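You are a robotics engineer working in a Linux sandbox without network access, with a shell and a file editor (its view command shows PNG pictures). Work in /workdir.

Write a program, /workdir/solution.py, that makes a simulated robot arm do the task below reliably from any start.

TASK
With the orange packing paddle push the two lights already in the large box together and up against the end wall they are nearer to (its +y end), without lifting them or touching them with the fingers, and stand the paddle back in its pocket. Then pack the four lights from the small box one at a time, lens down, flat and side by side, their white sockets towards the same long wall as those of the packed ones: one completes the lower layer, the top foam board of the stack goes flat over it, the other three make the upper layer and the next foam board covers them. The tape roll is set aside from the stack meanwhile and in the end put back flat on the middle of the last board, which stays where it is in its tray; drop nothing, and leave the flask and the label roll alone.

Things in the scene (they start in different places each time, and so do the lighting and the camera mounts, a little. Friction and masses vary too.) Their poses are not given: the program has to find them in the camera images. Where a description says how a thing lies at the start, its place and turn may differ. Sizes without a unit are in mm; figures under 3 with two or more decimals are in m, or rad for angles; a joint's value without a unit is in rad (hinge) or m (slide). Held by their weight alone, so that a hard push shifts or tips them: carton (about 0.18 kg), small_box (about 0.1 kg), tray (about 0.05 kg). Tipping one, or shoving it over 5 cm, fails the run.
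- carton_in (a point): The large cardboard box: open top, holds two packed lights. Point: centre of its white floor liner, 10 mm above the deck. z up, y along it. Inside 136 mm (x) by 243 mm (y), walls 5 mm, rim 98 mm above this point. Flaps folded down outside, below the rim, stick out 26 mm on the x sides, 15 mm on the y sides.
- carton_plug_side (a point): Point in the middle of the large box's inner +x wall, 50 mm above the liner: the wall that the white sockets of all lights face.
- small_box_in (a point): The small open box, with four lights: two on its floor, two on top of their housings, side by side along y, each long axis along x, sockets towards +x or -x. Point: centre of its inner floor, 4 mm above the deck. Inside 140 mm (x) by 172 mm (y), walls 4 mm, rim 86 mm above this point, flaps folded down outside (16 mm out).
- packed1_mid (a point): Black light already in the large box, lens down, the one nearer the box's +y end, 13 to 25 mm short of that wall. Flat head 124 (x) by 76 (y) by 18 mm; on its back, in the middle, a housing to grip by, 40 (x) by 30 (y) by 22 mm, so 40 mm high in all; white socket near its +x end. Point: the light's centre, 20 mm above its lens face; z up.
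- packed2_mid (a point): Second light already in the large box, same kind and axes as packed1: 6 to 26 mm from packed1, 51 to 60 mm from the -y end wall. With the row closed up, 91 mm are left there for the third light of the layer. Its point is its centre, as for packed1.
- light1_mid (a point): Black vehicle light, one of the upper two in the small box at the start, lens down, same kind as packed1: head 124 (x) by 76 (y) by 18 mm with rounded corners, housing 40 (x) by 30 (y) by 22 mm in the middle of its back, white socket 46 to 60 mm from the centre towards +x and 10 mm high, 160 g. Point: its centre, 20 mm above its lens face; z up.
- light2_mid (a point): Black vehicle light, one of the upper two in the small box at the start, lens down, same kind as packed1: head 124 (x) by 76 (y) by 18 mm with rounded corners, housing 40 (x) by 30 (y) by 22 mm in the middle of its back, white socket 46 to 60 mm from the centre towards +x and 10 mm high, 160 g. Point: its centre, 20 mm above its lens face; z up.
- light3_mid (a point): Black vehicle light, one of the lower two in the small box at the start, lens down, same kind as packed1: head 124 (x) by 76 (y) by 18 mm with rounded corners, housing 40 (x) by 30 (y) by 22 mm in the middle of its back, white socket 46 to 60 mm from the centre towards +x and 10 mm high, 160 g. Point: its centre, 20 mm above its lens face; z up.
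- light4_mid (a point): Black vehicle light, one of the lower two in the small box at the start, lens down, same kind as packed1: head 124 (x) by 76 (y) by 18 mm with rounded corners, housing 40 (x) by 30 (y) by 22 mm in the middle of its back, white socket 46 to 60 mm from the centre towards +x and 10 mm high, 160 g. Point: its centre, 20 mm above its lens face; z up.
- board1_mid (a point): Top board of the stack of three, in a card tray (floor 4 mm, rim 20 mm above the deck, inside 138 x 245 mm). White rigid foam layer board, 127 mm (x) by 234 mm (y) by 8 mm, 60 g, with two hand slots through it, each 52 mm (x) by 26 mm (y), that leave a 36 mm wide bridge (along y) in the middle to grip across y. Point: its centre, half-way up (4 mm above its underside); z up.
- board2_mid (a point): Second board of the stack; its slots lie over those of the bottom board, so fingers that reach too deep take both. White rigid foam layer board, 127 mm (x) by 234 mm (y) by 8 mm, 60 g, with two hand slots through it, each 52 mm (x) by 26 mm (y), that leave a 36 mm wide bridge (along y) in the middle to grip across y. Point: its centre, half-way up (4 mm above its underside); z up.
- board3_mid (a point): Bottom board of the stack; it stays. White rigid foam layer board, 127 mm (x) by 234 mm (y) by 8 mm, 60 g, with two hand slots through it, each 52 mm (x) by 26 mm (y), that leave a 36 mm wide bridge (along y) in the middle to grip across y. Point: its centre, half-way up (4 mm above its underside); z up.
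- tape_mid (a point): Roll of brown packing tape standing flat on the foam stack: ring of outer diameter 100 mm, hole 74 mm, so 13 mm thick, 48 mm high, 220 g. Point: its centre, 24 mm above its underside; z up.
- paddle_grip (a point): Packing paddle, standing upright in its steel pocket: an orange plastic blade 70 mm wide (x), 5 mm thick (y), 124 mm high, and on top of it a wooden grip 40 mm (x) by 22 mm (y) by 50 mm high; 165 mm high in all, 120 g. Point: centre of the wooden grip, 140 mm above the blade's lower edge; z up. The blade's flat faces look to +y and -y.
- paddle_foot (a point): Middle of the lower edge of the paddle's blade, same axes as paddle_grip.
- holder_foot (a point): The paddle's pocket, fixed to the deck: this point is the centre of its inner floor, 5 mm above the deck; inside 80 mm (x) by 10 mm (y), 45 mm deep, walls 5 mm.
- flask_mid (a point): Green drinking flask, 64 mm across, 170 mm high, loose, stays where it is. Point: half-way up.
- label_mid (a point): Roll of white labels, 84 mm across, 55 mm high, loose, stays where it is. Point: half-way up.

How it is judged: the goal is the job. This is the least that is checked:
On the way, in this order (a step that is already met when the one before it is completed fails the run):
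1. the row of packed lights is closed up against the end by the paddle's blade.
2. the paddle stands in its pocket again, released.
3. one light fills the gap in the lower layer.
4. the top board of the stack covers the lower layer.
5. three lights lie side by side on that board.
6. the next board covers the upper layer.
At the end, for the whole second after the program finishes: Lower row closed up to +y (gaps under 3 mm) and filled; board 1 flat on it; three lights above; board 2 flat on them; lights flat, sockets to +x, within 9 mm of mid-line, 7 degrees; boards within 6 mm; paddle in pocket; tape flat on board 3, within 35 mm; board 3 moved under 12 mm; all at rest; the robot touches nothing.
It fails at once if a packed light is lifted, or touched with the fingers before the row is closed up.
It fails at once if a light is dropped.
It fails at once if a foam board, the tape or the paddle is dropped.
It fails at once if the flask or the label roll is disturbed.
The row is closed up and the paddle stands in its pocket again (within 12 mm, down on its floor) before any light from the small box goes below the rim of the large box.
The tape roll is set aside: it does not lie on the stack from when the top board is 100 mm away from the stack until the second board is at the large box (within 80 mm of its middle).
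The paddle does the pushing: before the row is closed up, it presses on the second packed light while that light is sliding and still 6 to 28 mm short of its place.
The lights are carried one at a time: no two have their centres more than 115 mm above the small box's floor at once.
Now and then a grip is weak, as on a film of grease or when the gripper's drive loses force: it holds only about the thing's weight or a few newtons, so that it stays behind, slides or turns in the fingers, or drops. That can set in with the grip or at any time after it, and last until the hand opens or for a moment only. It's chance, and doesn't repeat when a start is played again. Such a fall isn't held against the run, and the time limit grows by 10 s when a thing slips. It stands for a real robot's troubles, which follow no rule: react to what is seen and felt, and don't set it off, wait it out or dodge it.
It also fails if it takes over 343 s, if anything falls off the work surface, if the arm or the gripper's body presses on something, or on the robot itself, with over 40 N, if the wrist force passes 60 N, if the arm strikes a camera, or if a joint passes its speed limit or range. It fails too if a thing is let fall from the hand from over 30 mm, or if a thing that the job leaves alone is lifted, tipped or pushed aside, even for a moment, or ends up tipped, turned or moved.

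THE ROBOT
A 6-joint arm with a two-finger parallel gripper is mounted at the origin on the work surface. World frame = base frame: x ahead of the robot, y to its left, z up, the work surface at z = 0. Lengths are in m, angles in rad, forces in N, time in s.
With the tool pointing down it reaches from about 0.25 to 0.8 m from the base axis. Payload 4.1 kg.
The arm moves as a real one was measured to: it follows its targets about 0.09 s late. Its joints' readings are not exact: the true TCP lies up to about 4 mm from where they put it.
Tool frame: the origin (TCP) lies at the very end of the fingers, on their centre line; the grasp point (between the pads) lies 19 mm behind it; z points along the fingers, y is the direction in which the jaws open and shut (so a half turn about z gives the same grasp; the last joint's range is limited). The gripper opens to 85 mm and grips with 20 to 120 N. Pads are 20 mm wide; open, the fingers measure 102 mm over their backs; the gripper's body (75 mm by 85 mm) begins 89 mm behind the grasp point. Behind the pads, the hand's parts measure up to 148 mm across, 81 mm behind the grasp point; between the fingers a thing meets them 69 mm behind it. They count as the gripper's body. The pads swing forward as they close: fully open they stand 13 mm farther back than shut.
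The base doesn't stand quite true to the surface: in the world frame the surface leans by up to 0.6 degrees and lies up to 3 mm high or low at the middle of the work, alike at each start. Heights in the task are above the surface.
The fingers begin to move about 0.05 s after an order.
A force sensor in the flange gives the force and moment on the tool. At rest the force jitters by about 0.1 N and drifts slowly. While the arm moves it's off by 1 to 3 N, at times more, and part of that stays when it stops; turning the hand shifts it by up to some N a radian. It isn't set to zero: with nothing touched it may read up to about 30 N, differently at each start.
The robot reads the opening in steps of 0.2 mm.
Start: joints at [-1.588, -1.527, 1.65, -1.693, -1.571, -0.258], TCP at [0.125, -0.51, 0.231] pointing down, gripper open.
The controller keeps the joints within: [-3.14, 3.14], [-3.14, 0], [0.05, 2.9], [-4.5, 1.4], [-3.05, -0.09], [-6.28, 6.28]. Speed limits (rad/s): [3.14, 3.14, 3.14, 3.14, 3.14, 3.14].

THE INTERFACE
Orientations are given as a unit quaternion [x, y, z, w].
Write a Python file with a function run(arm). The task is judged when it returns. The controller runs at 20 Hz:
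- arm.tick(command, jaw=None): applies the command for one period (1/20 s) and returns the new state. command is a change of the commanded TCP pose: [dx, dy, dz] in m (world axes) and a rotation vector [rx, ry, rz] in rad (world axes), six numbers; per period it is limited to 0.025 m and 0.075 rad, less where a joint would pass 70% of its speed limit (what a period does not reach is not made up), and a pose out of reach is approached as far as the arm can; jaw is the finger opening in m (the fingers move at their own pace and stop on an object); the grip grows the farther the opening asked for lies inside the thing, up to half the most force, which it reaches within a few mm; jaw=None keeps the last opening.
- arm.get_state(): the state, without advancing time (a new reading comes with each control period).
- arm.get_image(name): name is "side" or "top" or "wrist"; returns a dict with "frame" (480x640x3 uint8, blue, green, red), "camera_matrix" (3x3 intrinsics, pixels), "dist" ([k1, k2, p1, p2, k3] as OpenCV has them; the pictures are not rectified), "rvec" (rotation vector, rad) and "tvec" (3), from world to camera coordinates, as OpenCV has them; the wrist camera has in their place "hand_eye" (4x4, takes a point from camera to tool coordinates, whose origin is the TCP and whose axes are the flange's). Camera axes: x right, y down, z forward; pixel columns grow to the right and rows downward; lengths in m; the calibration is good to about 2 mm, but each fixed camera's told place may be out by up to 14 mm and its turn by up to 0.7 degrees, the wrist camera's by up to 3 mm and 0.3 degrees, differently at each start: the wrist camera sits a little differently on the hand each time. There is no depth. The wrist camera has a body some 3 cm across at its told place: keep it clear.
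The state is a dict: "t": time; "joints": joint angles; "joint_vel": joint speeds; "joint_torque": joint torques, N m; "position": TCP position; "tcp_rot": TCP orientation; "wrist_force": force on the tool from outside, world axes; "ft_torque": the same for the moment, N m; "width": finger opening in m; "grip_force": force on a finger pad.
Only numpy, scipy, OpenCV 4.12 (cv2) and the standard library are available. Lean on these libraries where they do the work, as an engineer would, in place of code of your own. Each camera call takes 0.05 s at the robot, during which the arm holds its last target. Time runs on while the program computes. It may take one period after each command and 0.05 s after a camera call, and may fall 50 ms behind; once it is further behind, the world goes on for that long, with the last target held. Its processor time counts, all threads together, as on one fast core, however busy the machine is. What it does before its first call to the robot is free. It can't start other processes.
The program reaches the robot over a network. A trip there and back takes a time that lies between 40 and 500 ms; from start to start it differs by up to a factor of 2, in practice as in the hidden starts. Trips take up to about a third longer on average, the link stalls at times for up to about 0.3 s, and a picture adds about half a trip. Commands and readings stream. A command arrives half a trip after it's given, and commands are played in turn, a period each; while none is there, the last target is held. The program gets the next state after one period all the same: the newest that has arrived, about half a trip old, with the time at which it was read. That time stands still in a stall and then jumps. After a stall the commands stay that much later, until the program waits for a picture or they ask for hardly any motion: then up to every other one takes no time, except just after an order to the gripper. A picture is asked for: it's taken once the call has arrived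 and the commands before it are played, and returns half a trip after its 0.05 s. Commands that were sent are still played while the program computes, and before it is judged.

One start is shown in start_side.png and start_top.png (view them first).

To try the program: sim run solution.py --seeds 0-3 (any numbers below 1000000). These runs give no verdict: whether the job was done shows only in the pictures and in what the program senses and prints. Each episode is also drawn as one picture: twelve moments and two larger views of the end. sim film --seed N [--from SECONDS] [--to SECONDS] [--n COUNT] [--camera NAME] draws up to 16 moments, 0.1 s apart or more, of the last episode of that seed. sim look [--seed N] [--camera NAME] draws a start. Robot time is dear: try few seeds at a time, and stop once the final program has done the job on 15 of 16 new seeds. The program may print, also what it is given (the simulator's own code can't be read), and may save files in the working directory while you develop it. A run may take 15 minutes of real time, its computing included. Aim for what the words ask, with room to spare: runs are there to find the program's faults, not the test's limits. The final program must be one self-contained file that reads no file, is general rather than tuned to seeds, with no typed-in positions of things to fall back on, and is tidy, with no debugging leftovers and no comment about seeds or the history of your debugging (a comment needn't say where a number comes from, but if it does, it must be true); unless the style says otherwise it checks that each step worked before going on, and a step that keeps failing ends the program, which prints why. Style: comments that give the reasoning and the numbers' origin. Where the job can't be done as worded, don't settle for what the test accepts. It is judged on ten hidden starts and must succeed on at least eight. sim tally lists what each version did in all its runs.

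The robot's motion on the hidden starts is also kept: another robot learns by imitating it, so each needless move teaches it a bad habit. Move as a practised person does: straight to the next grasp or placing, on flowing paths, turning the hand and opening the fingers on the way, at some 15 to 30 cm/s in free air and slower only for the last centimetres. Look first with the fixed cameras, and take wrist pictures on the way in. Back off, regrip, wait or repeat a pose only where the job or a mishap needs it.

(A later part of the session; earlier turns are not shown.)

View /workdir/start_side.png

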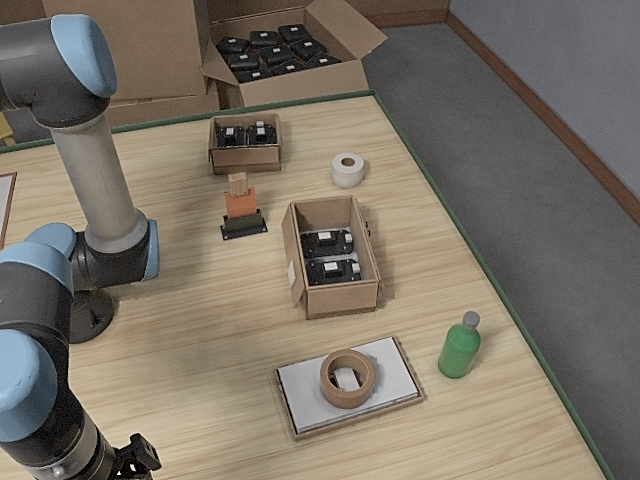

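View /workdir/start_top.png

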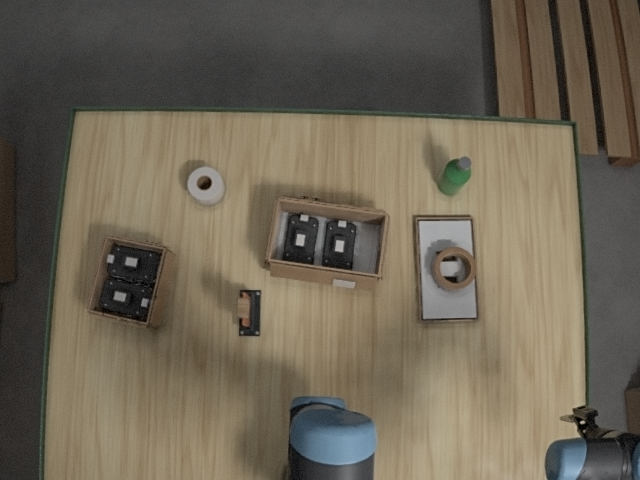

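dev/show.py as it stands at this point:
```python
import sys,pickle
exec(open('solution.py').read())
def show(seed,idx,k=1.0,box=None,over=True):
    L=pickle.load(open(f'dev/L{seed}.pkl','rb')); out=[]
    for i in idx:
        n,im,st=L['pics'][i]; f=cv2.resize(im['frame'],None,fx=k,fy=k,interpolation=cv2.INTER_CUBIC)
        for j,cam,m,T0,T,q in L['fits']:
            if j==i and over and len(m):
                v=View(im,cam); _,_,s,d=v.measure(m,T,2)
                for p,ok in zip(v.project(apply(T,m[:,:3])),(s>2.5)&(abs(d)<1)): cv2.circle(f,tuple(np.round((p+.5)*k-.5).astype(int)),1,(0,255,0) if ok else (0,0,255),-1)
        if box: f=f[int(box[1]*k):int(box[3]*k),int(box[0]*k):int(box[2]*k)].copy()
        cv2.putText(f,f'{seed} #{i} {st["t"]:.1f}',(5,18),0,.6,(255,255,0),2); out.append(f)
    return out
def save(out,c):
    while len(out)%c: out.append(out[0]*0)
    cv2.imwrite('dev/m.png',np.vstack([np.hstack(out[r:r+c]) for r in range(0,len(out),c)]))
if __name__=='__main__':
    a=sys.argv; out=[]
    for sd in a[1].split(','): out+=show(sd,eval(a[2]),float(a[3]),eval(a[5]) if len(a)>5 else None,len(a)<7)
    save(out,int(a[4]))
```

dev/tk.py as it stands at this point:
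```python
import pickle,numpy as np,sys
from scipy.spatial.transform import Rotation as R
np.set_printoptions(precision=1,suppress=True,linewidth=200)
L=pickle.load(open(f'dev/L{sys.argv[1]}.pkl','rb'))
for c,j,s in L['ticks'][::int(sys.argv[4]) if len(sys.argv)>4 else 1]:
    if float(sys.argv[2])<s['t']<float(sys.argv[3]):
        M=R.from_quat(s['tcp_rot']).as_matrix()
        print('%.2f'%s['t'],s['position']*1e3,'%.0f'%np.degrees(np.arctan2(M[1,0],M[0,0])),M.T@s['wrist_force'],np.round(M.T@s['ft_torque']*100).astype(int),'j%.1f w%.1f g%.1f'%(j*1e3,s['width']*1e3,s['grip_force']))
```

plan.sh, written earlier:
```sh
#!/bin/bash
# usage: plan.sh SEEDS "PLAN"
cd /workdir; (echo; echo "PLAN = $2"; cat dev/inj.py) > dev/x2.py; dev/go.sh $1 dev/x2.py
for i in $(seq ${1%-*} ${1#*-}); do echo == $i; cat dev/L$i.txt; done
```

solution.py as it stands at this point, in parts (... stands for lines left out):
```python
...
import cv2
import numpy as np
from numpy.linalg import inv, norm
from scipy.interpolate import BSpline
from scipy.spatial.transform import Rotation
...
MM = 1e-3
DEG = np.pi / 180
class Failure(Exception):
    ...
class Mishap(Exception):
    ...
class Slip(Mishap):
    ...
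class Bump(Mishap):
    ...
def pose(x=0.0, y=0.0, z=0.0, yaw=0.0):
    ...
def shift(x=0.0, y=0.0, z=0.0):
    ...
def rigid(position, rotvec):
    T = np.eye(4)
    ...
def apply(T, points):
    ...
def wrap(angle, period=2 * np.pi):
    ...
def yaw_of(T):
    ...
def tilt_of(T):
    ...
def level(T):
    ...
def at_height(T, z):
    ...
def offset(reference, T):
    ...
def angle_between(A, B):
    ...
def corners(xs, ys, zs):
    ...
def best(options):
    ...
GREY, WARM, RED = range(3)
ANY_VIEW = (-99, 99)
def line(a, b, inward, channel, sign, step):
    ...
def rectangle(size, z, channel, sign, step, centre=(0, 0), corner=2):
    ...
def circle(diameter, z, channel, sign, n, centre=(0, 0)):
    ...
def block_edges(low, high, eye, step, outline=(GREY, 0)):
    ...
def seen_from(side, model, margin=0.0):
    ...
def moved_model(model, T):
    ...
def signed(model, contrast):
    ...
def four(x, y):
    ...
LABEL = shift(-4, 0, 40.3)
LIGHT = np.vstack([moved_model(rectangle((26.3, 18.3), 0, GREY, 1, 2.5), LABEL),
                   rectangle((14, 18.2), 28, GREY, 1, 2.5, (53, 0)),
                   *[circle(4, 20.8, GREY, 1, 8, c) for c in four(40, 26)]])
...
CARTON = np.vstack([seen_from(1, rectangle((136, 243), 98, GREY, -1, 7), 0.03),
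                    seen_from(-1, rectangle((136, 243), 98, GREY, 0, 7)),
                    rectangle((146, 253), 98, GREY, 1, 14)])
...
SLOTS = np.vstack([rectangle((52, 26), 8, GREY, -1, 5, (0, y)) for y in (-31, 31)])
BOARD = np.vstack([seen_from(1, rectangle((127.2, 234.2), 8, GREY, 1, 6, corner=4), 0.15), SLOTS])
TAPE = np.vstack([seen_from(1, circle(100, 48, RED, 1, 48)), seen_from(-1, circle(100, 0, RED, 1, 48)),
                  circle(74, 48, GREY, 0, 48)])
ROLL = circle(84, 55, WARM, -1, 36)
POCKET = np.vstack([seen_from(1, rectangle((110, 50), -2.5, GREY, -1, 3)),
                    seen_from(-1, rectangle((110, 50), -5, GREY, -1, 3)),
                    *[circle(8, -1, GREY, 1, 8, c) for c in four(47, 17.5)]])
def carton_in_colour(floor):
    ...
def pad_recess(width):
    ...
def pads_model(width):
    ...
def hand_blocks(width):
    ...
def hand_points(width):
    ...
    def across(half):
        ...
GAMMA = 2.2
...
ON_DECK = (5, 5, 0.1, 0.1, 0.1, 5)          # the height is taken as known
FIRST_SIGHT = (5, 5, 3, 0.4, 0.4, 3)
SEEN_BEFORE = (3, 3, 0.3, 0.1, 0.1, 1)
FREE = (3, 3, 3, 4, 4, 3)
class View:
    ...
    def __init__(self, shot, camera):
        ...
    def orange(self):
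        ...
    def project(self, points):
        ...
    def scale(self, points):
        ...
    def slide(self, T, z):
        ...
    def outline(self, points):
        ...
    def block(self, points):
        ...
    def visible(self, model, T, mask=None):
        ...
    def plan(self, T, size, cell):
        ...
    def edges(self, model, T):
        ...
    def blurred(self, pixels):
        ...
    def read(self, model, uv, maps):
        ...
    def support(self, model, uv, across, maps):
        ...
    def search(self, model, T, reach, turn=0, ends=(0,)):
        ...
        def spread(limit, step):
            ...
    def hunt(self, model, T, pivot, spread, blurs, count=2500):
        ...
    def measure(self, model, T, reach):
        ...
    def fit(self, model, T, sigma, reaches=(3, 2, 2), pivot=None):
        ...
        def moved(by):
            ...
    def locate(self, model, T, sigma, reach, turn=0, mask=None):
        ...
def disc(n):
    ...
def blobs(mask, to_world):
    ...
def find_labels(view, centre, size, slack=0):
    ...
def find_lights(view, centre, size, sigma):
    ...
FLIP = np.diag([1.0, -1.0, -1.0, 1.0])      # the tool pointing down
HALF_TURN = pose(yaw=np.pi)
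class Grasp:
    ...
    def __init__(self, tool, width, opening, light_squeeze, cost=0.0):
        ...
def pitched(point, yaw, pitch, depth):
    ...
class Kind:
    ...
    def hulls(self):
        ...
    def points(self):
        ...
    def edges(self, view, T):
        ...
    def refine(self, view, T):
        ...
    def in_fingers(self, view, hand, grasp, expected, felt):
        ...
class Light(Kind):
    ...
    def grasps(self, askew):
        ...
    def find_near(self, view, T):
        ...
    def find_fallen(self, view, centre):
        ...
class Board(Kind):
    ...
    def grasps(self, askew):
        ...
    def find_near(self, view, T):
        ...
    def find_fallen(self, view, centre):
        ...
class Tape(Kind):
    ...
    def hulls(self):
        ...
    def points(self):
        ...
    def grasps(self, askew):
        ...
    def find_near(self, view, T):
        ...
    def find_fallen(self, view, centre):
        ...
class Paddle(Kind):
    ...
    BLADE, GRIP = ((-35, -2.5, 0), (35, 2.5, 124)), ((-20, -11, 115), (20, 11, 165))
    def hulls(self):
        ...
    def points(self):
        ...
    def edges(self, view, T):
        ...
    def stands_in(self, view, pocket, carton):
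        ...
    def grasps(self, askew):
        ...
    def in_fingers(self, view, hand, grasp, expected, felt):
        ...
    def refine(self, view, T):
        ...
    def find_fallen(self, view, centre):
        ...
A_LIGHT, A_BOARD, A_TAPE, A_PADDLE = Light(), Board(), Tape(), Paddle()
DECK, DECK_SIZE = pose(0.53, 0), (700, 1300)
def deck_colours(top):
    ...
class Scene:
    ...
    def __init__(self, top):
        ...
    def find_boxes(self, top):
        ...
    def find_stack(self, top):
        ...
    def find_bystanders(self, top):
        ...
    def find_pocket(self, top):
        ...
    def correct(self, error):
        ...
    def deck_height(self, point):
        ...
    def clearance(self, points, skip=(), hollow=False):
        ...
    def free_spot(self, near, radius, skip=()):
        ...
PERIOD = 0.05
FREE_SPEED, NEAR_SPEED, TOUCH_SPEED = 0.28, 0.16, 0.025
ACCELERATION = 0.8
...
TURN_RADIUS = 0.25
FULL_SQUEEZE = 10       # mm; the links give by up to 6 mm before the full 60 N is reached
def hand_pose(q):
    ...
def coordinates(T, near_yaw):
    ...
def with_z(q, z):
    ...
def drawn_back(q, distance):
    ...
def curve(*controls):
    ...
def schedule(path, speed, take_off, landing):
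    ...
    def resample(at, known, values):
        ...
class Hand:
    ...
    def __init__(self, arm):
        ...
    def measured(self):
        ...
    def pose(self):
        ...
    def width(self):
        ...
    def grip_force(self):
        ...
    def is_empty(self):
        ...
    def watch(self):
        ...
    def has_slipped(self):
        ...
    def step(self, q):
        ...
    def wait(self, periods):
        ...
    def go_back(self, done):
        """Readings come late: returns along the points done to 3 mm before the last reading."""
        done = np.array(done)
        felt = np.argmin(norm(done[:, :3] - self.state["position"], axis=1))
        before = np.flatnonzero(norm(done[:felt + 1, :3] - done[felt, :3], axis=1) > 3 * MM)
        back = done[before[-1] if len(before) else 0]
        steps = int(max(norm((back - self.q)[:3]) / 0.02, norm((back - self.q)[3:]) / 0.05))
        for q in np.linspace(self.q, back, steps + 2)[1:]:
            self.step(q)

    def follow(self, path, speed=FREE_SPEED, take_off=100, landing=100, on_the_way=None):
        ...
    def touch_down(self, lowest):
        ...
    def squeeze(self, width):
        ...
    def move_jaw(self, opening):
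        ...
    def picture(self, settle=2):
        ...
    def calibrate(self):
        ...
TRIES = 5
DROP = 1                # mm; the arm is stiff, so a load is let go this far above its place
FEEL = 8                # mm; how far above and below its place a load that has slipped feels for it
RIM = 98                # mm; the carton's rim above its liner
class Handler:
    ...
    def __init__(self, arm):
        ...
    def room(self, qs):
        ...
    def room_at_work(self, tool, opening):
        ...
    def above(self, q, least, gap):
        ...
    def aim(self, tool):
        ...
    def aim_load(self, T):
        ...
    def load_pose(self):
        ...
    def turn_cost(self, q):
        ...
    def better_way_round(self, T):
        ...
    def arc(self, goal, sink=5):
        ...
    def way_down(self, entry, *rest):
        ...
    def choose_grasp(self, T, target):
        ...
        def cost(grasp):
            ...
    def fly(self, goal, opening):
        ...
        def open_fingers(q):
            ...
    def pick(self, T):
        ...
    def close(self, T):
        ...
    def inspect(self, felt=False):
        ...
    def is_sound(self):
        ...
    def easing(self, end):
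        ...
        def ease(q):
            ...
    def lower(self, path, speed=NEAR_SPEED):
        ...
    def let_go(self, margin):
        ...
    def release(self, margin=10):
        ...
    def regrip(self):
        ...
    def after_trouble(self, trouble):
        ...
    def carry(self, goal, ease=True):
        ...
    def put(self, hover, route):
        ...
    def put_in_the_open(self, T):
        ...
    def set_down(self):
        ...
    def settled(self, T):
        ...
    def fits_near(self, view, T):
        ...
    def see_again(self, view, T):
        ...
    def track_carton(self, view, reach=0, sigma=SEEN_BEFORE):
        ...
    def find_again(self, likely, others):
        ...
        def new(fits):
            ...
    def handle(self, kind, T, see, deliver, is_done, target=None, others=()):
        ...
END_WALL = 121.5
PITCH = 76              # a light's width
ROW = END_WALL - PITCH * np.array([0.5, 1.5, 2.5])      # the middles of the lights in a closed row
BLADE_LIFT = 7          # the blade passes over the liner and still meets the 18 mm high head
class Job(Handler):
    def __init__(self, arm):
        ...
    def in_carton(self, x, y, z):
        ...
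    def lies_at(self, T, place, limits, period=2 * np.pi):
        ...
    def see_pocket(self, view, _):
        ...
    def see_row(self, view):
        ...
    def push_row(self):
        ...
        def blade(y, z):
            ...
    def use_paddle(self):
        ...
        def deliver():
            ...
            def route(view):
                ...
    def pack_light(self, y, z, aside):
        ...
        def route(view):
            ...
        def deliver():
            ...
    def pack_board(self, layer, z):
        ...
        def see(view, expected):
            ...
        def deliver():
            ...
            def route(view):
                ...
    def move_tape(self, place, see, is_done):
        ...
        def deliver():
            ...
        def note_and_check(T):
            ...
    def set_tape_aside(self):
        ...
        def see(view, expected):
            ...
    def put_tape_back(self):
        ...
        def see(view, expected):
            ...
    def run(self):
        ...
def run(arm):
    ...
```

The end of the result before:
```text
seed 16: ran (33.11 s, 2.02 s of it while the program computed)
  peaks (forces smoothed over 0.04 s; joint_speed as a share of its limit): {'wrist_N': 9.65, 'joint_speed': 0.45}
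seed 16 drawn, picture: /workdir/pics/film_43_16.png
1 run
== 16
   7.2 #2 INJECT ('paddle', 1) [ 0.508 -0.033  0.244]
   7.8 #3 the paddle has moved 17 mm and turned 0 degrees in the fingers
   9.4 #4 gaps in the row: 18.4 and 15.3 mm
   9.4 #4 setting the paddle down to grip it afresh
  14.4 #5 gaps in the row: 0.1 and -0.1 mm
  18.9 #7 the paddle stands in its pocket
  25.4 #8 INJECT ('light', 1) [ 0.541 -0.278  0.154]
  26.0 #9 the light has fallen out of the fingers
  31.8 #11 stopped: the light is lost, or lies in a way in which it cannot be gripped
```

```bash
cd /workdir && python3 dev/show.py 16 "[8,9,10,11]" 1.2 2 "(0,0,640,480)" x; sim film --seed 16 --from 25.3 --to 26.8 --n 12 --camera side
```

View /workdir/dev/m.png

```text
picture: /workdir/pics/part_1_16.png
```

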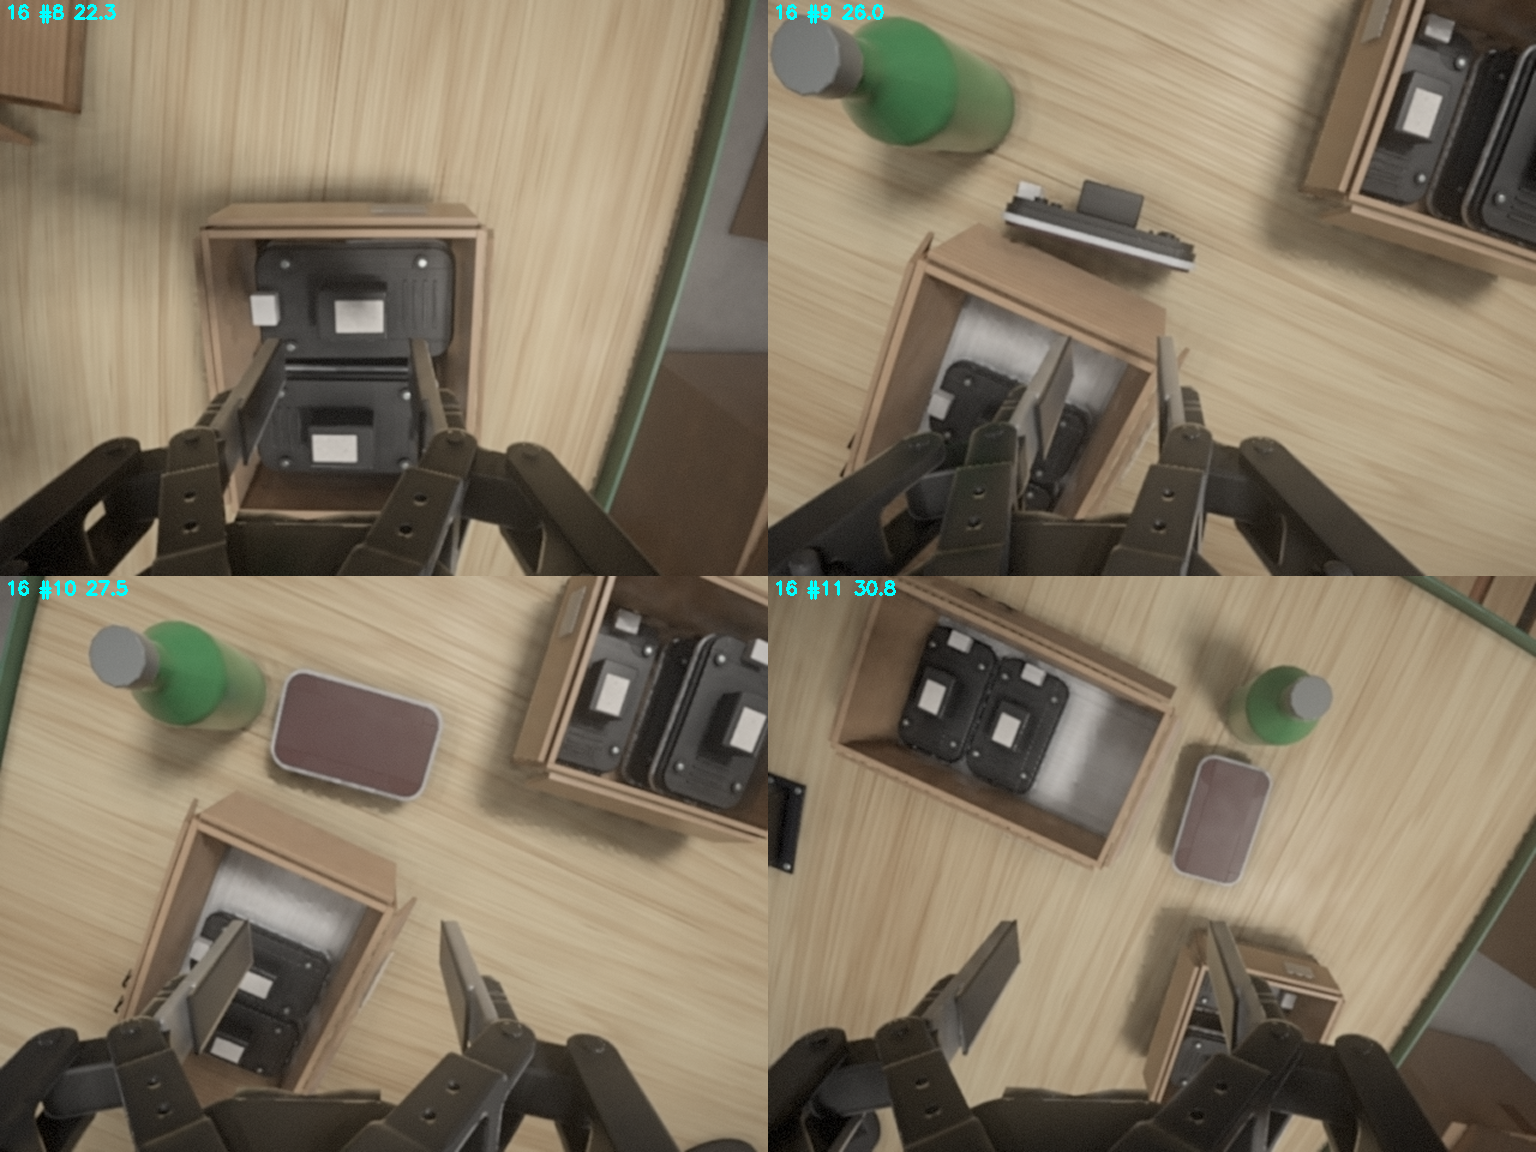

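```bash
cd /workdir && dev/plan.sh 17-18 "{('light',1):(0.75,6,3),('tape',1):(1.0,6,3),('board',1):(1.3,6,3),('light',2):(1.5,2,0.0),('light',3):(3.6,6,3),('tape',2):(1.3,6,3),('board',2):(0.8,6,3)}"
```

```text
seed 17: ran (123.72 s, 6.76 s of it while the program computed)
  peaks (forces smoothed over 0.04 s; joint_speed as a share of its limit): {'wrist_N': 9.81, 'joint_speed': 0.43}
seed 18: ran (111.58 s, 10.02 s of it while the program computed)
  peaks (forces smoothed over 0.04 s; joint_speed as a share of its limit): {'wrist_N': 33.1, 'joint_speed': 0.49}
seed 17 drawn, picture: /workdir/pics/film_45_17.png
seed 18 drawn, picture: /workdir/pics/film_45_18.png
2 run
== 17
   8.6 #3 gaps in the row: 18.3 and 17.0 mm
  11.0 #4 gaps in the row: 0.2 and -0.1 mm
  15.6 #6 the paddle stands in its pocket
  20.3 #7 INJECT ('light', 1) [0.538 0.389 0.148]
  20.9 #8 the light has fallen out of the fingers
  23.5 #9 found the light at [0.536 0.418 0.044], tilted 0 degrees
  23.5 #9 light: [-65.7 560.5  35.3] mm and -84.7 degrees from its place, tilt 0.0
  32.0 #12 light: [-0.7 -0.2  0.6] mm and -0.1 degrees from its place, tilt 0.0
  36.7 #13 INJECT ('tape', 1) [ 0.537 -0.475  0.084]
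  37.3 #14 the tape has fallen out of the fingers
  41.0 #15 found the tape at [ 0.495 -0.491  0.001], tilted 0 degrees
  41.0 #15 the tape is set aside
  45.6 #16 INJECT ('board', 1) [ 0.557 -0.249  0.14 ]
  46.3 #17 the board has fallen out of the fingers
  48.9 #18 found the board at [ 0.53  -0.297  0.022], tilted 0 degrees
  48.9 #18 board: [ -53.2 -223.2  -26.7] mm and 80.8 degrees from its place, tilt 0.0
  57.2 #21 board: [0.1 0.5 1.2] mm and 0.1 degrees from its place, tilt 0.0
  63.1 #22 INJECT ('light', 2) [0.503 0.257 0.213]
  63.8 #23 the light has moved 5 mm and turned 1 degrees in the fingers
  69.0 #25 light: [-0.3  0.   0.1] mm and 0.1 degrees from its place, tilt 0.0
  76.8 #27 INJECT ('light', 3) [ 0.59  -0.077  0.111]
  77.4 #28 the light has fallen out of the fingers
  80.2 #29 found the light at [ 0.591 -0.078  0.058], tilted 0 degrees
  80.2 #29 light: [ 0.8 -4.4  0.1] mm and -0.1 degrees from its place, tilt 0.0
  85.7 #32 light: [-0.8 -0.2  0.4] mm and -0.1 degrees from its place, tilt 0.0
  95.9 #35 light: [-0.8 -0.9 -0.4] mm and 0.4 degrees from its place, tilt 0.0
 100.1 #36 INJECT ('board', 2) [ 0.546 -0.304  0.134]
 100.7 #37 the board has fallen out of the fingers
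 104.2 #38 found the board at [ 0.549 -0.299  0.021], tilted 0 degrees
 104.2 #38 board: [ -34.9 -225.4  -76.8] mm and -79.9 degrees from its place, tilt 0.0
 111.4 #41 board: [-0.1  0.7  1.1] mm and 0.0 degrees from its place, tilt 0.0
 116.5 #43 the tape has moved 2 mm and turned 0 degrees in the fingers
 116.5 #43 setting the tape down to grip it afresh
 117.2 #43 INJECT ('tape', 2) [ 0.491 -0.532  0.023]
 121.7 #45 the tape lies 0.9 mm from the middle of the last board
 122.3 #45 done
== 18
   8.0 #3 gaps in the row: 16.7 and 18.9 mm
  10.4 #4 gaps in the row: 0.1 and 0.0 mm
  14.6 #6 the paddle stands in its pocket
  19.1 #7 INJECT ('light', 1) [0.54  0.367 0.147]
  19.7 #8 the light has fallen out of the fingers
  24.3 #9 found the light at [0.542 0.348 0.09 ], tilted 0 degrees
  24.3 #9 light: [-65.1 331.9  80.6] mm and 88.2 degrees from its place, tilt 0.0
  31.1 #12 light: [-0.5 -1.  -0.7] mm and 0.0 degrees from its place, tilt 0.0
  36.4 #13 INJECT ('tape', 1) [ 0.498 -0.232  0.084]
  37.0 #14 the tape has moved 0 mm and turned 0 degrees in the fingers
  37.5 #15 the tape has fallen out of the fingers
  40.8 #16 found the tape at [ 0.463 -0.22   0.001], tilted 0 degrees
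  40.8 #16 the tape is set aside
  45.4 #17 INJECT ('board', 1) [ 0.504 -0.245  0.14 ]
  46.0 #18 the board has fallen out of the fingers
  49.0 #19 found the board at [ 0.537 -0.21   0.043], tilted 20 degrees
  49.0 #19 board: [ -18.8 -292.3   -6.9] mm and -39.2 degrees from its place, tilt 20.1
  56.9 #22 board: [ 0.4 -0.2  0.4] mm and -0.2 degrees from its place, tilt 0.0
  62.1 #23 INJECT ('light', 2) [0.542 0.237 0.154]
  62.8 #24 the light has moved 4 mm and turned 1 degrees in the fingers
  67.9 #26 light: [ 0.2 -0.5  0.3] mm and -0.1 degrees from its place, tilt 0.0
  75.4 #28 INJECT ('light', 3) [0.583 0.08  0.083]
  75.8 #29 light: [-0.8 -0.5  0. ] mm and -0.1 degrees from its place, tilt 0.0
  84.2 #32 light: [-0.7 -1.  -0.7] mm and -0.0 degrees from its place, tilt 0.0
  89.2 #33 INJECT ('board', 2) [ 0.473 -0.357  0.12 ]
  89.8 #34 the board has fallen out of the fingers
  93.4 #35 found the board at [ 0.475 -0.345  0.021], tilted 0 degrees
  93.4 #35 board: [ -67.4 -432.4  -77.1] mm and -81.0 degrees from its place, tilt 0.0
 100.5 #38 board: [ 0.2 -0.2  0.5] mm and 0.1 degrees from its place, tilt 0.0
 105.6 #39 INJECT ('tape', 2) [ 0.466 -0.336  0.062]
 106.2 #39 the tape met something: lifting it to look again
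 106.3 #39 the hand met something
 109.5 #40 found the tape at [ 0.465 -0.381  0.012], tilted 0 degrees
 109.5 #40 the tape lies 2.0 mm from the middle of the last board
 110.2 #40 done
```

View /workdir/pics/film_45_18.png

```bash
cd /workdir && python3 dev/tk.py 18 105.3 107.2 | cut -c1-110; echo;  python3 dev/tk.py 18 36.2 38 | cut -c1-110; echo; python3 dev/tk.py 17 115.3 118.2 | cut -c1-110; sim tally | tail -4
```

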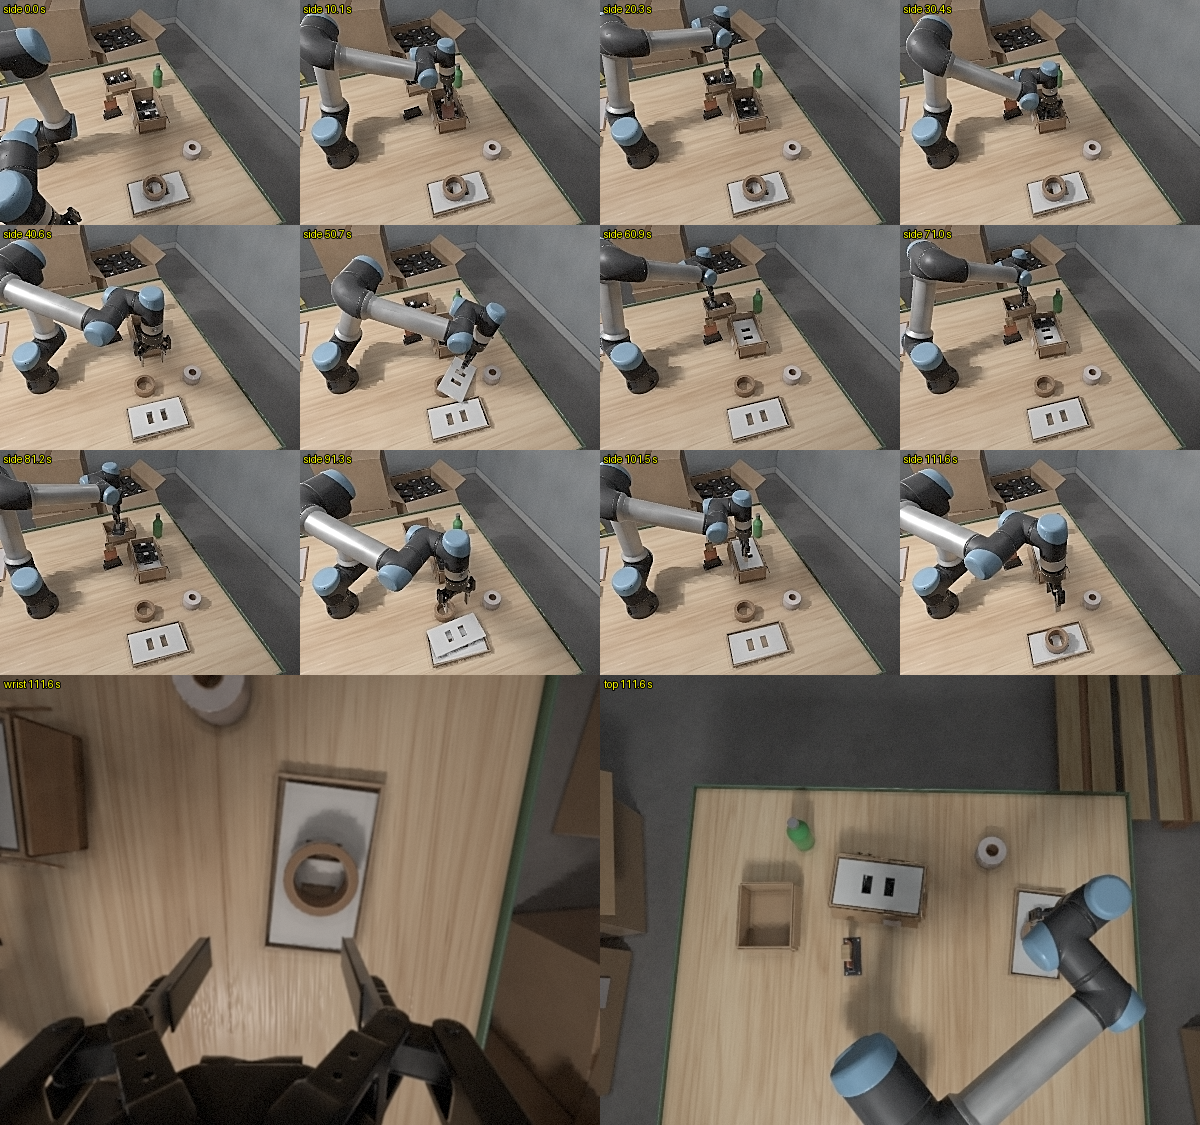

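```text
105.32 [ 466.  -262.6   77.7] 1 [-8.8 16.5  0.8] [  7  -3 -61] j4.0 w8.5 g58.9
105.37 [ 465.9 -275.5   77.6] 1 [-8.4 16.3  2. ] [  2  -2 -60] j4.0 w8.5 g58.9
105.42 [ 465.9 -287.5   77.6] 1 [-8.  17.4  1.1] [  0  -3 -61] j4.0 w8.5 g58.9
105.47 [ 465.8 -298.3   77.4] 1 [-8.1 18.2  0.2] [  0  -4 -61] j4.0 w8.5 g58.9
105.52 [ 465.8 -307.9   76.9] 1 [-9.1 17.3  0.9] [ -1  -4 -61] j4.0 w8.5 g58.9
105.57 [ 465.8 -316.2   75.7] 1 [-8.6 17.8  0.7] [ -2  -5 -62] j4.0 w8.5 g58.9
105.62 [ 465.8 -323.3   73.7] 1 [-8.5 19.   0.2] [ -2  -3 -61] j10.9 w8.5 g58.9
105.66 [ 465.8 -328.1   71.4] 1 [-8.1 18.4  0.8] [ -6  -4 -60] j17.0 w8.5 g58.9
105.71 [ 465.7 -332.5   67.8] 1 [-9.  17.3  0.8] [ -4  -2 -61] j17.0 w9.2 g48.9
105.77 [ 465.7 -335.5   63. ] 1 [-8.5 17.3 -0.3] [ -6   0 -60] j17.0 w12.2 g2.3
105.82 [ 465.7 -336.8   58.8] 1 [-8.4 17.5 -2. ] [ -5  -5 -60] j17.0 w16.9 g0.0
105.86 [ 465.7 -337.2   55.6] 1 [-8.9 17.1 -1.3] [ -2  -4 -62] j17.0 w17.1 g0.0
105.92 [ 465.7 -337.4   51.5] 1 [-9.5 17.3 -1.4] [ 16 -10 -60] j17.0 w17.1 g0.5
105.97 [ 465.8 -337.4   48.3] 1 [-8.9 16.5 -1.8] [ 15  -4 -60] j10.9 w17.1 g0.2
106.02 [ 465.8 -337.4   45.4] 1 [-9.3 16.3 -2.7] [ 18  -4 -61] j10.9 w17.1 g0.3
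106.07 [ 465.8 -337.3   43. ] 1 [-9.  14.4 -3.3] [ 88  -3 -61] j10.9 w15.7 g1.0
106.11 [ 465.9 -337.4   41.2] 1 [-12.   14.1 -22.8] [127 -89 -54] j10.9 w11.5 g11.0
106.17 [ 466.5 -338.    40.3] 1 [-13.3  10.7 -34.1] [ 222 -132  -51] j10.9 w11.3 g15.7
106.22 [ 466.8 -338.2   39.2] 1 [-12.8   8.9 -35.6] [ 253 -113  -48] j10.9 w11.3 g16.4
106.27 [ 466.6 -337.9   39.6] 1 [-8.5 18.3  2. ] [-35  11 -64] j10.9 w11.1 g13.5
106.32 [ 465.7 -337.2   42.4] 1 [-10.1  18.4   1.5] [ 10  -3 -65] j10.9 w11.1 g13.6
106.37 [ 465.8 -337.3   45.5] 1 [-9.2 17.4  1.4] [  7  -2 -62] j26.0 w11.1 g13.6
106.41 [ 465.9 -337.5   47. ] 1 [-8.7 17.4 -0.7] [  6  -3 -63] j26.0 w11.1 g13.6
106.47 [ 465.9 -337.5   45.8] 1 [-9.3 17.3 -0.7] [  3  -5 -63] j26.0 w12.5 g0.0
106.52 [ 465.8 -337.4   45. ] 1 [-9.  17.5 -0.8] [  0  -5 -62] j26.0 w19.6 g0.0
106.57 [ 465.8 -337.4   44.8] 1 [-9.  17.5 -1.5] [  1  -3 -62] j26.0 w25.6 g0.0
106.62 [ 465.8 -337.4   44.8] 1 [-8.9 17.5 -1.6] [  1  -4 -62] j26.0 w25.9 g0.0
106.67 [ 465.8 -337.4   44.8] 1 [-8.9 17.2 -1.2] [  0  -4 -60] j26.0 w26.1 g0.0
106.72 [ 465.7 -337.3   45. ] 1 [-8.7 17.3 -0.7] [  1  -5 -62] j26.0 w26.1 g0.0
106.77 [ 465.7 -337.3   46.4] 1 [-8.4 17.4 -0.4] [  1  -3 -61] j26.0 w26.1 g0.0
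106.81 [ 465.7 -337.3   48.5] 1 [-8.8 17.2 -0.2] [ -1  -2 -59] j26.0 w26.1 g0.0
106.87 [ 465.6 -337.2   53.5] 1 [-8.4 16.6  0.6] [ -2  -4 -61] j26.0 w26.1 g0.0
106.92 [ 465.6 -337.2   59.9] 1 [-8.2 17.1  0.4] [ -2  -1 -63] j26.0 w26.1 g0.0
106.97 [ 465.6 -337.2   68.2] 1 [-8.6 17.3  0.4] [ -1  -3 -61] j26.0 w26.1 g0.0
107.02 [ 465.7 -337.3   78.5] 1 [-9.4 16.9  0.4] [ -1  -3 -61] j26.0 w26.1 g0.0
107.07 [ 465.7 -337.4   90.5] 1 [-8.6 17.4  1.3] [  0  -3 -62] j26.0 w26.1 g0.0
107.11 [ 465.8 -337.4  101.4] 1 [-8.6 16.4  0.2] [ -3  -2 -63] j26.0 w26.1 g0.0
107.17 [ 465.9 -337.5  117.3] 1 [-8.9 16.9 -1.7] [ -2  -3 -63] j26.0 w26.1 g0.0

36.21 [ 498.3 -318.2   88.2] -95 [15.1  6.4  1.6] [15  8 26] j4.0 w9.7 g57.0
36.26 [ 498.3 -304.6   88.2] -95 [15.   6.6  0.5] [14  3 27] j4.0 w9.7 g56.9
36.30 [ 498.3 -293.    88.2] -95 [14.1  7.2 -0.4] [14 -1 28] j4.0 w9.7 g56.9
36.36 [ 498.4 -277.1   88.3] -95 [14.4  7.6  2.4] [14 -5 27] j4.0 w9.7 g56.9
36.41 [ 498.4 -264.3   88.2] -95 [14.9  7.9  1.1] [12 -9 28] j4.0 w9.7 g56.9
36.46 [ 498.4 -252.8   87.9] -95 [13.8  8.5  2. ] [ 13 -14  27] j17.0 w9.7 g56.9
36.51 [ 498.5 -242.9   86.8] -95 [13.9  8.6 -0.5] [ 13 -14  26] j17.0 w9.7 g56.9
36.56 [ 498.5 -234.6   84.6] -95 [14.   7.  -0.9] [ 13 -19  28] j17.0 w11.1 g34.1
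36.61 [ 498.6 -228.    81. ] -95 [15.1  6.9 -3.1] [  4 -10  27] j17.0 w16.6 g0.0
36.66 [ 498.6 -222.8   76.2] -95 [14.2  6.9 -2.9] [ -1 -11  28] j17.0 w17.1 g0.1
36.71 [ 498.  -221.    72.9] -95 [10.   8.   3.2] [ -6 -64  26] j17.0 w17.1 g0.0
36.76 [ 497.8 -227.1   76.9] -95 [12.9  8.5  0.9] [  0 -27  24] j4.0 w17.1 g0.0
37.10 [ 498.3 -240.3   86.9] -95 [14.8  7.  -0.9] [ 2  2 25] j4.0 w3.9 g0.0
37.15 [ 498.3 -240.3   87. ] -95 [14.6  7.2 -1. ] [ 3  1 25] j4.0 w3.9 g0.0
37.20 [ 498.3 -240.3   87.2] -95 [14.6  7.2 -0.8] [ 3  0 24] j4.0 w3.9 g0.0
37.25 [ 498.3 -240.3   87.9] -95 [15.3  6.5 -0.8] [ 1  0 25] j4.0 w3.9 g0.0
37.30 [ 498.3 -240.3   88.6] -95 [14.8  6.8 -1.3] [ 2  0 24] j4.0 w3.9 g0.0
37.35 [ 498.4 -240.3   89.1] -95 [14.8  7.  -1.3] [ 3  1 25] j4.0 w3.9 g0.0
37.57 [ 498.3 -240.3   89.5] -95 [15.   7.3 -1. ] [ 2  1 23] j26.0 w3.9 g0.0
37.62 [ 498.3 -240.3   89.5] -95 [14.8  7.2 -1. ] [ 3  0 25] j26.0 w3.9 g0.0
37.66 [ 498.3 -240.3   89.5] -95 [14.9  7.5 -1. ] [ 2  1 24] j26.0 w6.5 g0.0
37.72 [ 498.3 -240.3   89.5] -95 [14.8  7.5 -1. ] [ 3  2 24] j26.0 w15.0 g0.0
37.77 [ 498.3 -240.3   89.5] -95 [14.6  7.2 -1.1] [ 3  1 25] j26.0 w22.4 g0.0
37.82 [ 498.3 -240.3   89.5] -95 [14.9  7.4 -0.9] [ 3  0 25] j26.0 w25.9 g0.0
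37.87 [ 498.3 -240.3   89.5] -95 [15.4  7.4 -1.3] [ 2  2 25] j26.0 w26.1 g0.0
37.92 [ 498.3 -240.3   89.5] -95 [14.7  7.4 -0.8] [ 3  1 24] j26.0 w26.1 g0.0
37.96 [ 498.3 -240.2   89.8] -95 [14.9  7.8 -0.2] [ 2 -1 25] j26.0 w26.1 g0.0

115.35 [ 490.5 -532.1   22.5] -6 [19.5 -4.2  6.8] [  7 -67 -66] j32.0 w38.1 g0.0
115.41 [ 490.5 -532.1   21.5] -6 [19.3 -4.   7.1] [  8 -67 -66] j26.0 w38.1 g0.0
115.45 [ 490.5 -532.1   21.1] -6 [19.3 -4.   6.9] [  9 -67 -65] j20.0 w38.1 g0.0
115.51 [ 490.6 -532.1   20.9] -6 [19.1 -3.5  6.5] [  9 -66 -66] j14.0 w32.8 g0.0
115.56 [ 490.6 -532.1   20.9] -6 [18.9 -3.5  6.2] [  8 -68 -64] j14.0 w26.8 g0.0
115.60 [ 490.6 -532.1   20.9] -6 [19.2 -3.7  6.3] [  8 -67 -65] j12.0 w21.5 g0.0
115.66 [ 490.6 -532.1   20.9] -6 [18.8 -4.1  6.1] [ 25 -74 -64] j10.0 w14.8 g0.3
115.71 [ 490.6 -532.1   21. ] -6 [19.9 -3.7  7.6] [  7 -53 -61] j4.0 w14.1 g2.7
115.74 [ 490.6 -532.1   21.1] -6 [18.6 -3.8  7.8] [ -2 -81 -70] j4.0 w12.5 g17.7
115.81 [ 490.5 -532.1   21.2] -6 [18.9 -3.7  8.4] [  0 -67 -64] j4.0 w10.9 g39.8
115.86 [ 490.5 -532.1   21.3] -6 [18.9 -3.7  8.7] [ -2 -66 -65] j4.0 w9.7 g57.2
115.91 [ 490.5 -532.    21.3] -6 [19.  -3.4  8.3] [ -4 -66 -64] j4.0 w9.7 g57.2
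115.95 [ 490.5 -532.1   21.3] -6 [19.2 -3.9  8.5] [ -2 -67 -64] j4.0 w9.7 g57.2
116.00 [ 490.5 -532.2   21.5] -6 [18.2 -4.5  5.5] [ 14 -90 -62] j4.0 w9.5 g47.2
116.06 [ 490.5 -532.1   21.5] -6 [18.9 -3.4  8.2] [ -8 -73 -65] j4.0 w9.5 g46.9
116.11 [ 490.4 -532.    21.9] -6 [18.9 -4.3  8.9] [  0 -71 -65] j4.0 w9.9 g35.9
116.14 [ 490.4 -532.    22.6] -6 [19.3 -4.2  8.6] [  2 -68 -65] j4.0 w10.4 g29.4
116.20 [ 490.5 -532.    24.2] -6 [19.3 -3.4  9.5] [  2 -69 -65] j4.0 w8.1 g64.0
116.25 [ 490.5 -532.    25.3] -6 [18.9 -3.5  8.9] [  2 -67 -65] j4.0 w8.1 g63.9
116.58 [ 490.5 -532.    26.4] -6 [19.4 -3.5  9. ] [  1 -67 -66] j10.9 w8.1 g63.9
116.64 [ 490.5 -532.    26.4] -6 [19.4 -3.3  9.3] [  1 -68 -66] j10.9 w8.1 g63.9
116.69 [ 490.5 -532.    26.3] -6 [19.5 -3.8  8.8] [  2 -70 -65] j10.9 w8.1 g63.9
116.74 [ 490.6 -531.9   26.4] -6 [19.4 -3.8  9.5] [  2 -67 -66] j10.9 w10.9 g20.7
116.78 [ 490.7 -531.9   26.4] -6 [19.3 -3.3  9.6] [  0 -64 -66] j10.9 w10.9 g18.7
116.84 [ 490.9 -531.9   26.4] -6 [19.2 -3.7  9.3] [  1 -64 -65] j10.9 w11.1 g18.7
116.89 [ 490.9 -531.9   26.4] -6 [19.2 -3.7  9.5] [  1 -65 -65] j10.9 w11.1 g18.7
116.94 [ 491.  -531.9   26.4] -6 [18.8 -3.7  9.4] [  1 -64 -65] j10.9 w11.1 g18.7
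116.99 [ 490.9 -531.8   26.3] -6 [19.6 -4.   9.1] [  1 -66 -66] j10.9 w11.1 g18.7
117.04 [ 491.  -531.9   26.2] -6 [19.4 -3.6  9.7] [  1 -65 -66] j10.9 w11.1 g18.7
117.09 [ 490.9 -531.8   25.8] -6 [19.3 -3.5  9. ] [  0 -66 -66] j10.9 w11.1 g18.7
117.14 [ 490.9 -531.8   25.4] -6 [19.5 -3.8  9.3] [  0 -67 -66] j10.9 w11.1 g18.7
117.19 [ 490.9 -531.8   25. ] -6 [19.2 -3.8  9.1] [ -1 -66 -65] j10.9 w11.1 g18.7
117.23 [ 490.9 -531.8   24.7] -6 [19.3 -3.6  9.2] [ -2 -67 -65] j10.9 w11.1 g18.7
117.29 [ 490.9 -531.8   24.2] -6 [19.5 -3.8  8.8] [ -1 -66 -66] j17.0 w11.1 g18.7
117.33 [ 490.9 -531.8   23.9] -6 [19.2 -3.6  9.1] [ -1 -66 -66] j17.0 w11.1 g18.7
117.39 [ 490.9 -531.8   23.4] -6 [19.3 -3.5  9.1] [ -1 -66 -66] j17.0 w11.1 g18.7
117.44 [ 491.  -531.9   23.1] -6 [19.  -3.6  6.6] [ 10 -67 -68] j17.0 w16.2 g0.0
117.48 [ 491.  -531.9   22.9] -6 [19.1 -3.3  6.7] [ 10 -66 -66] j17.0 w16.9 g0.0
117.54 [ 491.  -531.9   22.4] -6 [18.7 -3.5  6.6] [  9 -67 -66] j17.0 w17.1 g0.0
117.58 [ 491.  -531.9   22.1] -6 [19.  -3.8  6.7] [  7 -66 -65] j10.9 w17.1 g0.0
117.64 [ 491.  -531.9   21.6] -6 [19.5 -3.5  6.3] [  7 -66 -66] j10.9 w17.1 g0.0
117.68 [ 491.  -531.9   21.3] -6 [19.8 -4.   6.3] [  6 -66 -67] j10.9 w17.1 g0.0
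117.72 [ 491.  -531.9   21. ] -6 [19.3 -3.9  6.4] [  8 -68 -65] j10.9 w13.4 g0.0
117.78 [ 491.1 -532.    20.8] -6 [16.5 -7.1 -2. ] [ 101 -149  -67] j20.0 w11.3 g15.7
117.84 [ 491.1 -532.    20.9] -6 [16.8 -6.9 -0.4] [ 103 -147  -68] j20.0 w11.3 g15.8
117.89 [ 491.  -531.9   21.2] -6 [19.3 -4.1  9.2] [  0 -70 -66] j20.0 w11.3 g15.1
117.94 [ 491.  -531.9   21.6] -6 [19.5 -4.3  6.3] [  8 -67 -67] j20.0 w17.1 g0.0
117.99 [ 491.1 -532.    21.8] -6 [19.5 -3.8  6.4] [  7 -66 -66] j20.0 w19.9 g0.0
118.04 [ 491.  -532.    21.8] -6 [19.3 -4.1  6.6] [  8 -66 -66] j20.0 w20.1 g0.0
118.09 [ 491.  -532.    21.8] -6 [19.2 -3.7  6.5] [  9 -67 -66] j20.0 w20.1 g0.0
118.14 [ 491.  -532.    21.8] -6 [19.4 -3.2  6.4] [  7 -64 -67] j20.0 w20.1 g0.0
118.19 [ 490.9 -532.1   21.6] -6 [19.5 -3.7  6.4] [  9 -66 -67] j14.0 w20.1 g0.0
version 12, dev/run.py: 4 runs, on seeds 12-15; peak wrist force 18 N, highest fall 1 mm, largest shift of a thing to be left alone 3 mm
version 13, dev/run.py: 1 runs, on seeds 16; peak wrist force 10 N, highest fall 25 mm, largest shift of a thing to be left alone 3 mm
version 14, dev/run.py: 2 runs, on seeds 17-18; peak wrist force 33 N, highest fall 72 mm, largest shift of a thing to be left alone 5 mm
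The program as it stands hasn't run.
```

```bash
cd /workdir && cat > dev/e5.py <<'E'
exec(open('dev/ed.py').read())
rep('''        for q in np.linspace(self.q, back, steps + 2)[1:]:
            self.step(q)
''','''        for q in np.linspace(self.q, back, steps + 2)[1:]:
            self.step(q)
        self.wait(5)                # until the readings have caught up
''')
save()
E
python3 dev/e5.py; dev/plan.sh 19 "{('paddle',1):(0.8,6,3),('light',1):(2.6,6,3)}"; dev/plan.sh 20 "{('paddle',1):(1.5,6,3),('light',2):(2.4,6,3)}";  dev/plan.sh 21 "{('paddle',1):(3.6,8,3),('board',1):(2.6,6,3)}"
```

```text
seed 19: ran (104.32 s, 4.88 s of it while the program computed)
  peaks (forces smoothed over 0.04 s; joint_speed as a share of its limit): {'wrist_N': 24.42, 'joint_speed': 0.5}
seed 19 drawn, picture: /workdir/pics/film_46_19.png
1 run
== 19
   6.6 #3 the paddle has moved 3 mm and turned 1 degrees in the fingers
   6.6 #3 setting the paddle down to grip it afresh
   6.8 #3 INJECT ('paddle', 1) [0.413 0.116 0.127]
  11.0 #4 gaps in the row: 17.0 and 18.4 mm
  13.4 #5 gaps in the row: 0.2 and 0.0 mm
  17.8 #7 the paddle stands in its pocket
  23.9 #8 INJECT ('light', 1) [ 0.6   -0.095  0.166]
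  24.5 #9 the light has fallen out of the fingers
  28.6 #10 found the light at [ 0.606 -0.095  0.01 ], tilted 0 degrees
  28.6 #10 light: [ 5.2 -4.5 -0.4] mm and -0.1 degrees from its place, tilt 0.0
  34.9 #13 light: [-0.5  0.5 -0.3] mm and -0.1 degrees from its place, tilt 0.0
  41.3 #15 the tape is set aside
  45.0 #17 the board has fallen out of the fingers
  49.2 #18 found the board at [ 0.437 -0.335  0.02 ], tilted 0 degrees
  49.2 #18 board: [-140.6 -328.3  -29.7] mm and -81.7 degrees from its place, tilt 0.0
  57.5 #21 board: [-0.1 -0.5  0.3] mm and -0.0 degrees from its place, tilt 0.0
  66.9 #24 light: [-0.2 -0.3 -0. ] mm and 0.0 degrees from its place, tilt 0.0
  76.4 #27 light: [-0.4 -1.  -0.4] mm and 0.4 degrees from its place, tilt 0.0
  86.1 #30 light: [-0.2 -0.3 -0.2] mm and -0.1 degrees from its place, tilt 0.0
  94.3 #33 board: [ 0.2 -0.6  0.3] mm and 0.0 degrees from its place, tilt 0.0
  99.1 #34 the grip on the tape is weak: gripping again
 102.3 #35 the tape lies 1.2 mm from the middle of the last board
 102.9 #35 done
seed 20: ran (21.27 s, 2.25 s of it while the program computed)
  peaks (forces smoothed over 0.04 s; joint_speed as a share of its limit): {'wrist_N': 2.6, 'joint_speed': 0.68}
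seed 20 drawn, picture: /workdir/pics/film_47_20.png
1 run
== 20
   6.3 #2 INJECT ('paddle', 1) [ 0.594 -0.157  0.244]
   7.0 #3 the paddle has fallen out of the fingers
   9.6 #4 found the paddle at [ 0.617 -0.186  0.053], tilted 29 degrees
  13.3 #5 the paddle is not where it should be
  19.9 #7 stopped: the paddle is lost, or lies in a way in which it cannot be gripped
seed 21: ran (90.82 s, 1.65 s of it while the program computed)
  peaks (forces smoothed over 0.04 s; joint_speed as a share of its limit): {'wrist_N': 14.23, 'joint_speed': 0.49}
seed 21 drawn, picture: /workdir/pics/film_48_21.png
1 run
== 21
   8.1 #3 the paddle has moved 4 mm and turned 2 degrees in the fingers
   8.2 #3 gaps in the row: 19.6 and 14.7 mm
   8.2 #3 setting the paddle down to grip it afresh
   9.5 #3 INJECT ('paddle', 1) [ 0.583 -0.009  0.131]
  12.9 #4 gaps in the row: 0.4 and -0.1 mm
  16.9 #6 the paddle stands in its pocket
  25.2 #9 light: [-0.5 -0.2 -0.3] mm and 0.0 degrees from its place, tilt 0.0
  31.6 #11 the tape is set aside
  37.5 #13 INJECT ('board', 1) [0.587 0.05  0.135]
  38.0 #14 the board has fallen out of the fingers
  40.9 #15 found the board at [0.588 0.05  0.084], tilted 17 degrees
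  40.9 #15 board: [  0.5 -33.8  35. ] mm and 0.4 degrees from its place, tilt 16.7
  47.6 #18 board: [-0.   0.5  0.8] mm and 0.0 degrees from its place, tilt 0.0
  55.7 #21 light: [-0.2 -0.5  0.3] mm and -0.0 degrees from its place, tilt 0.0
  64.2 #24 light: [-0.3 -0.4 -0.3] mm and 0.2 degrees from its place, tilt 0.0
  73.3 #27 light: [ 0.1 -0.4  0.6] mm and -0.0 degrees from its place, tilt 0.0
  81.5 #30 board: [0.6 0.5 1.1] mm and 0.1 degrees from its place, tilt 0.0
  88.8 #32 the tape lies 1.3 mm from the middle of the last board
  89.4 #32 done
```

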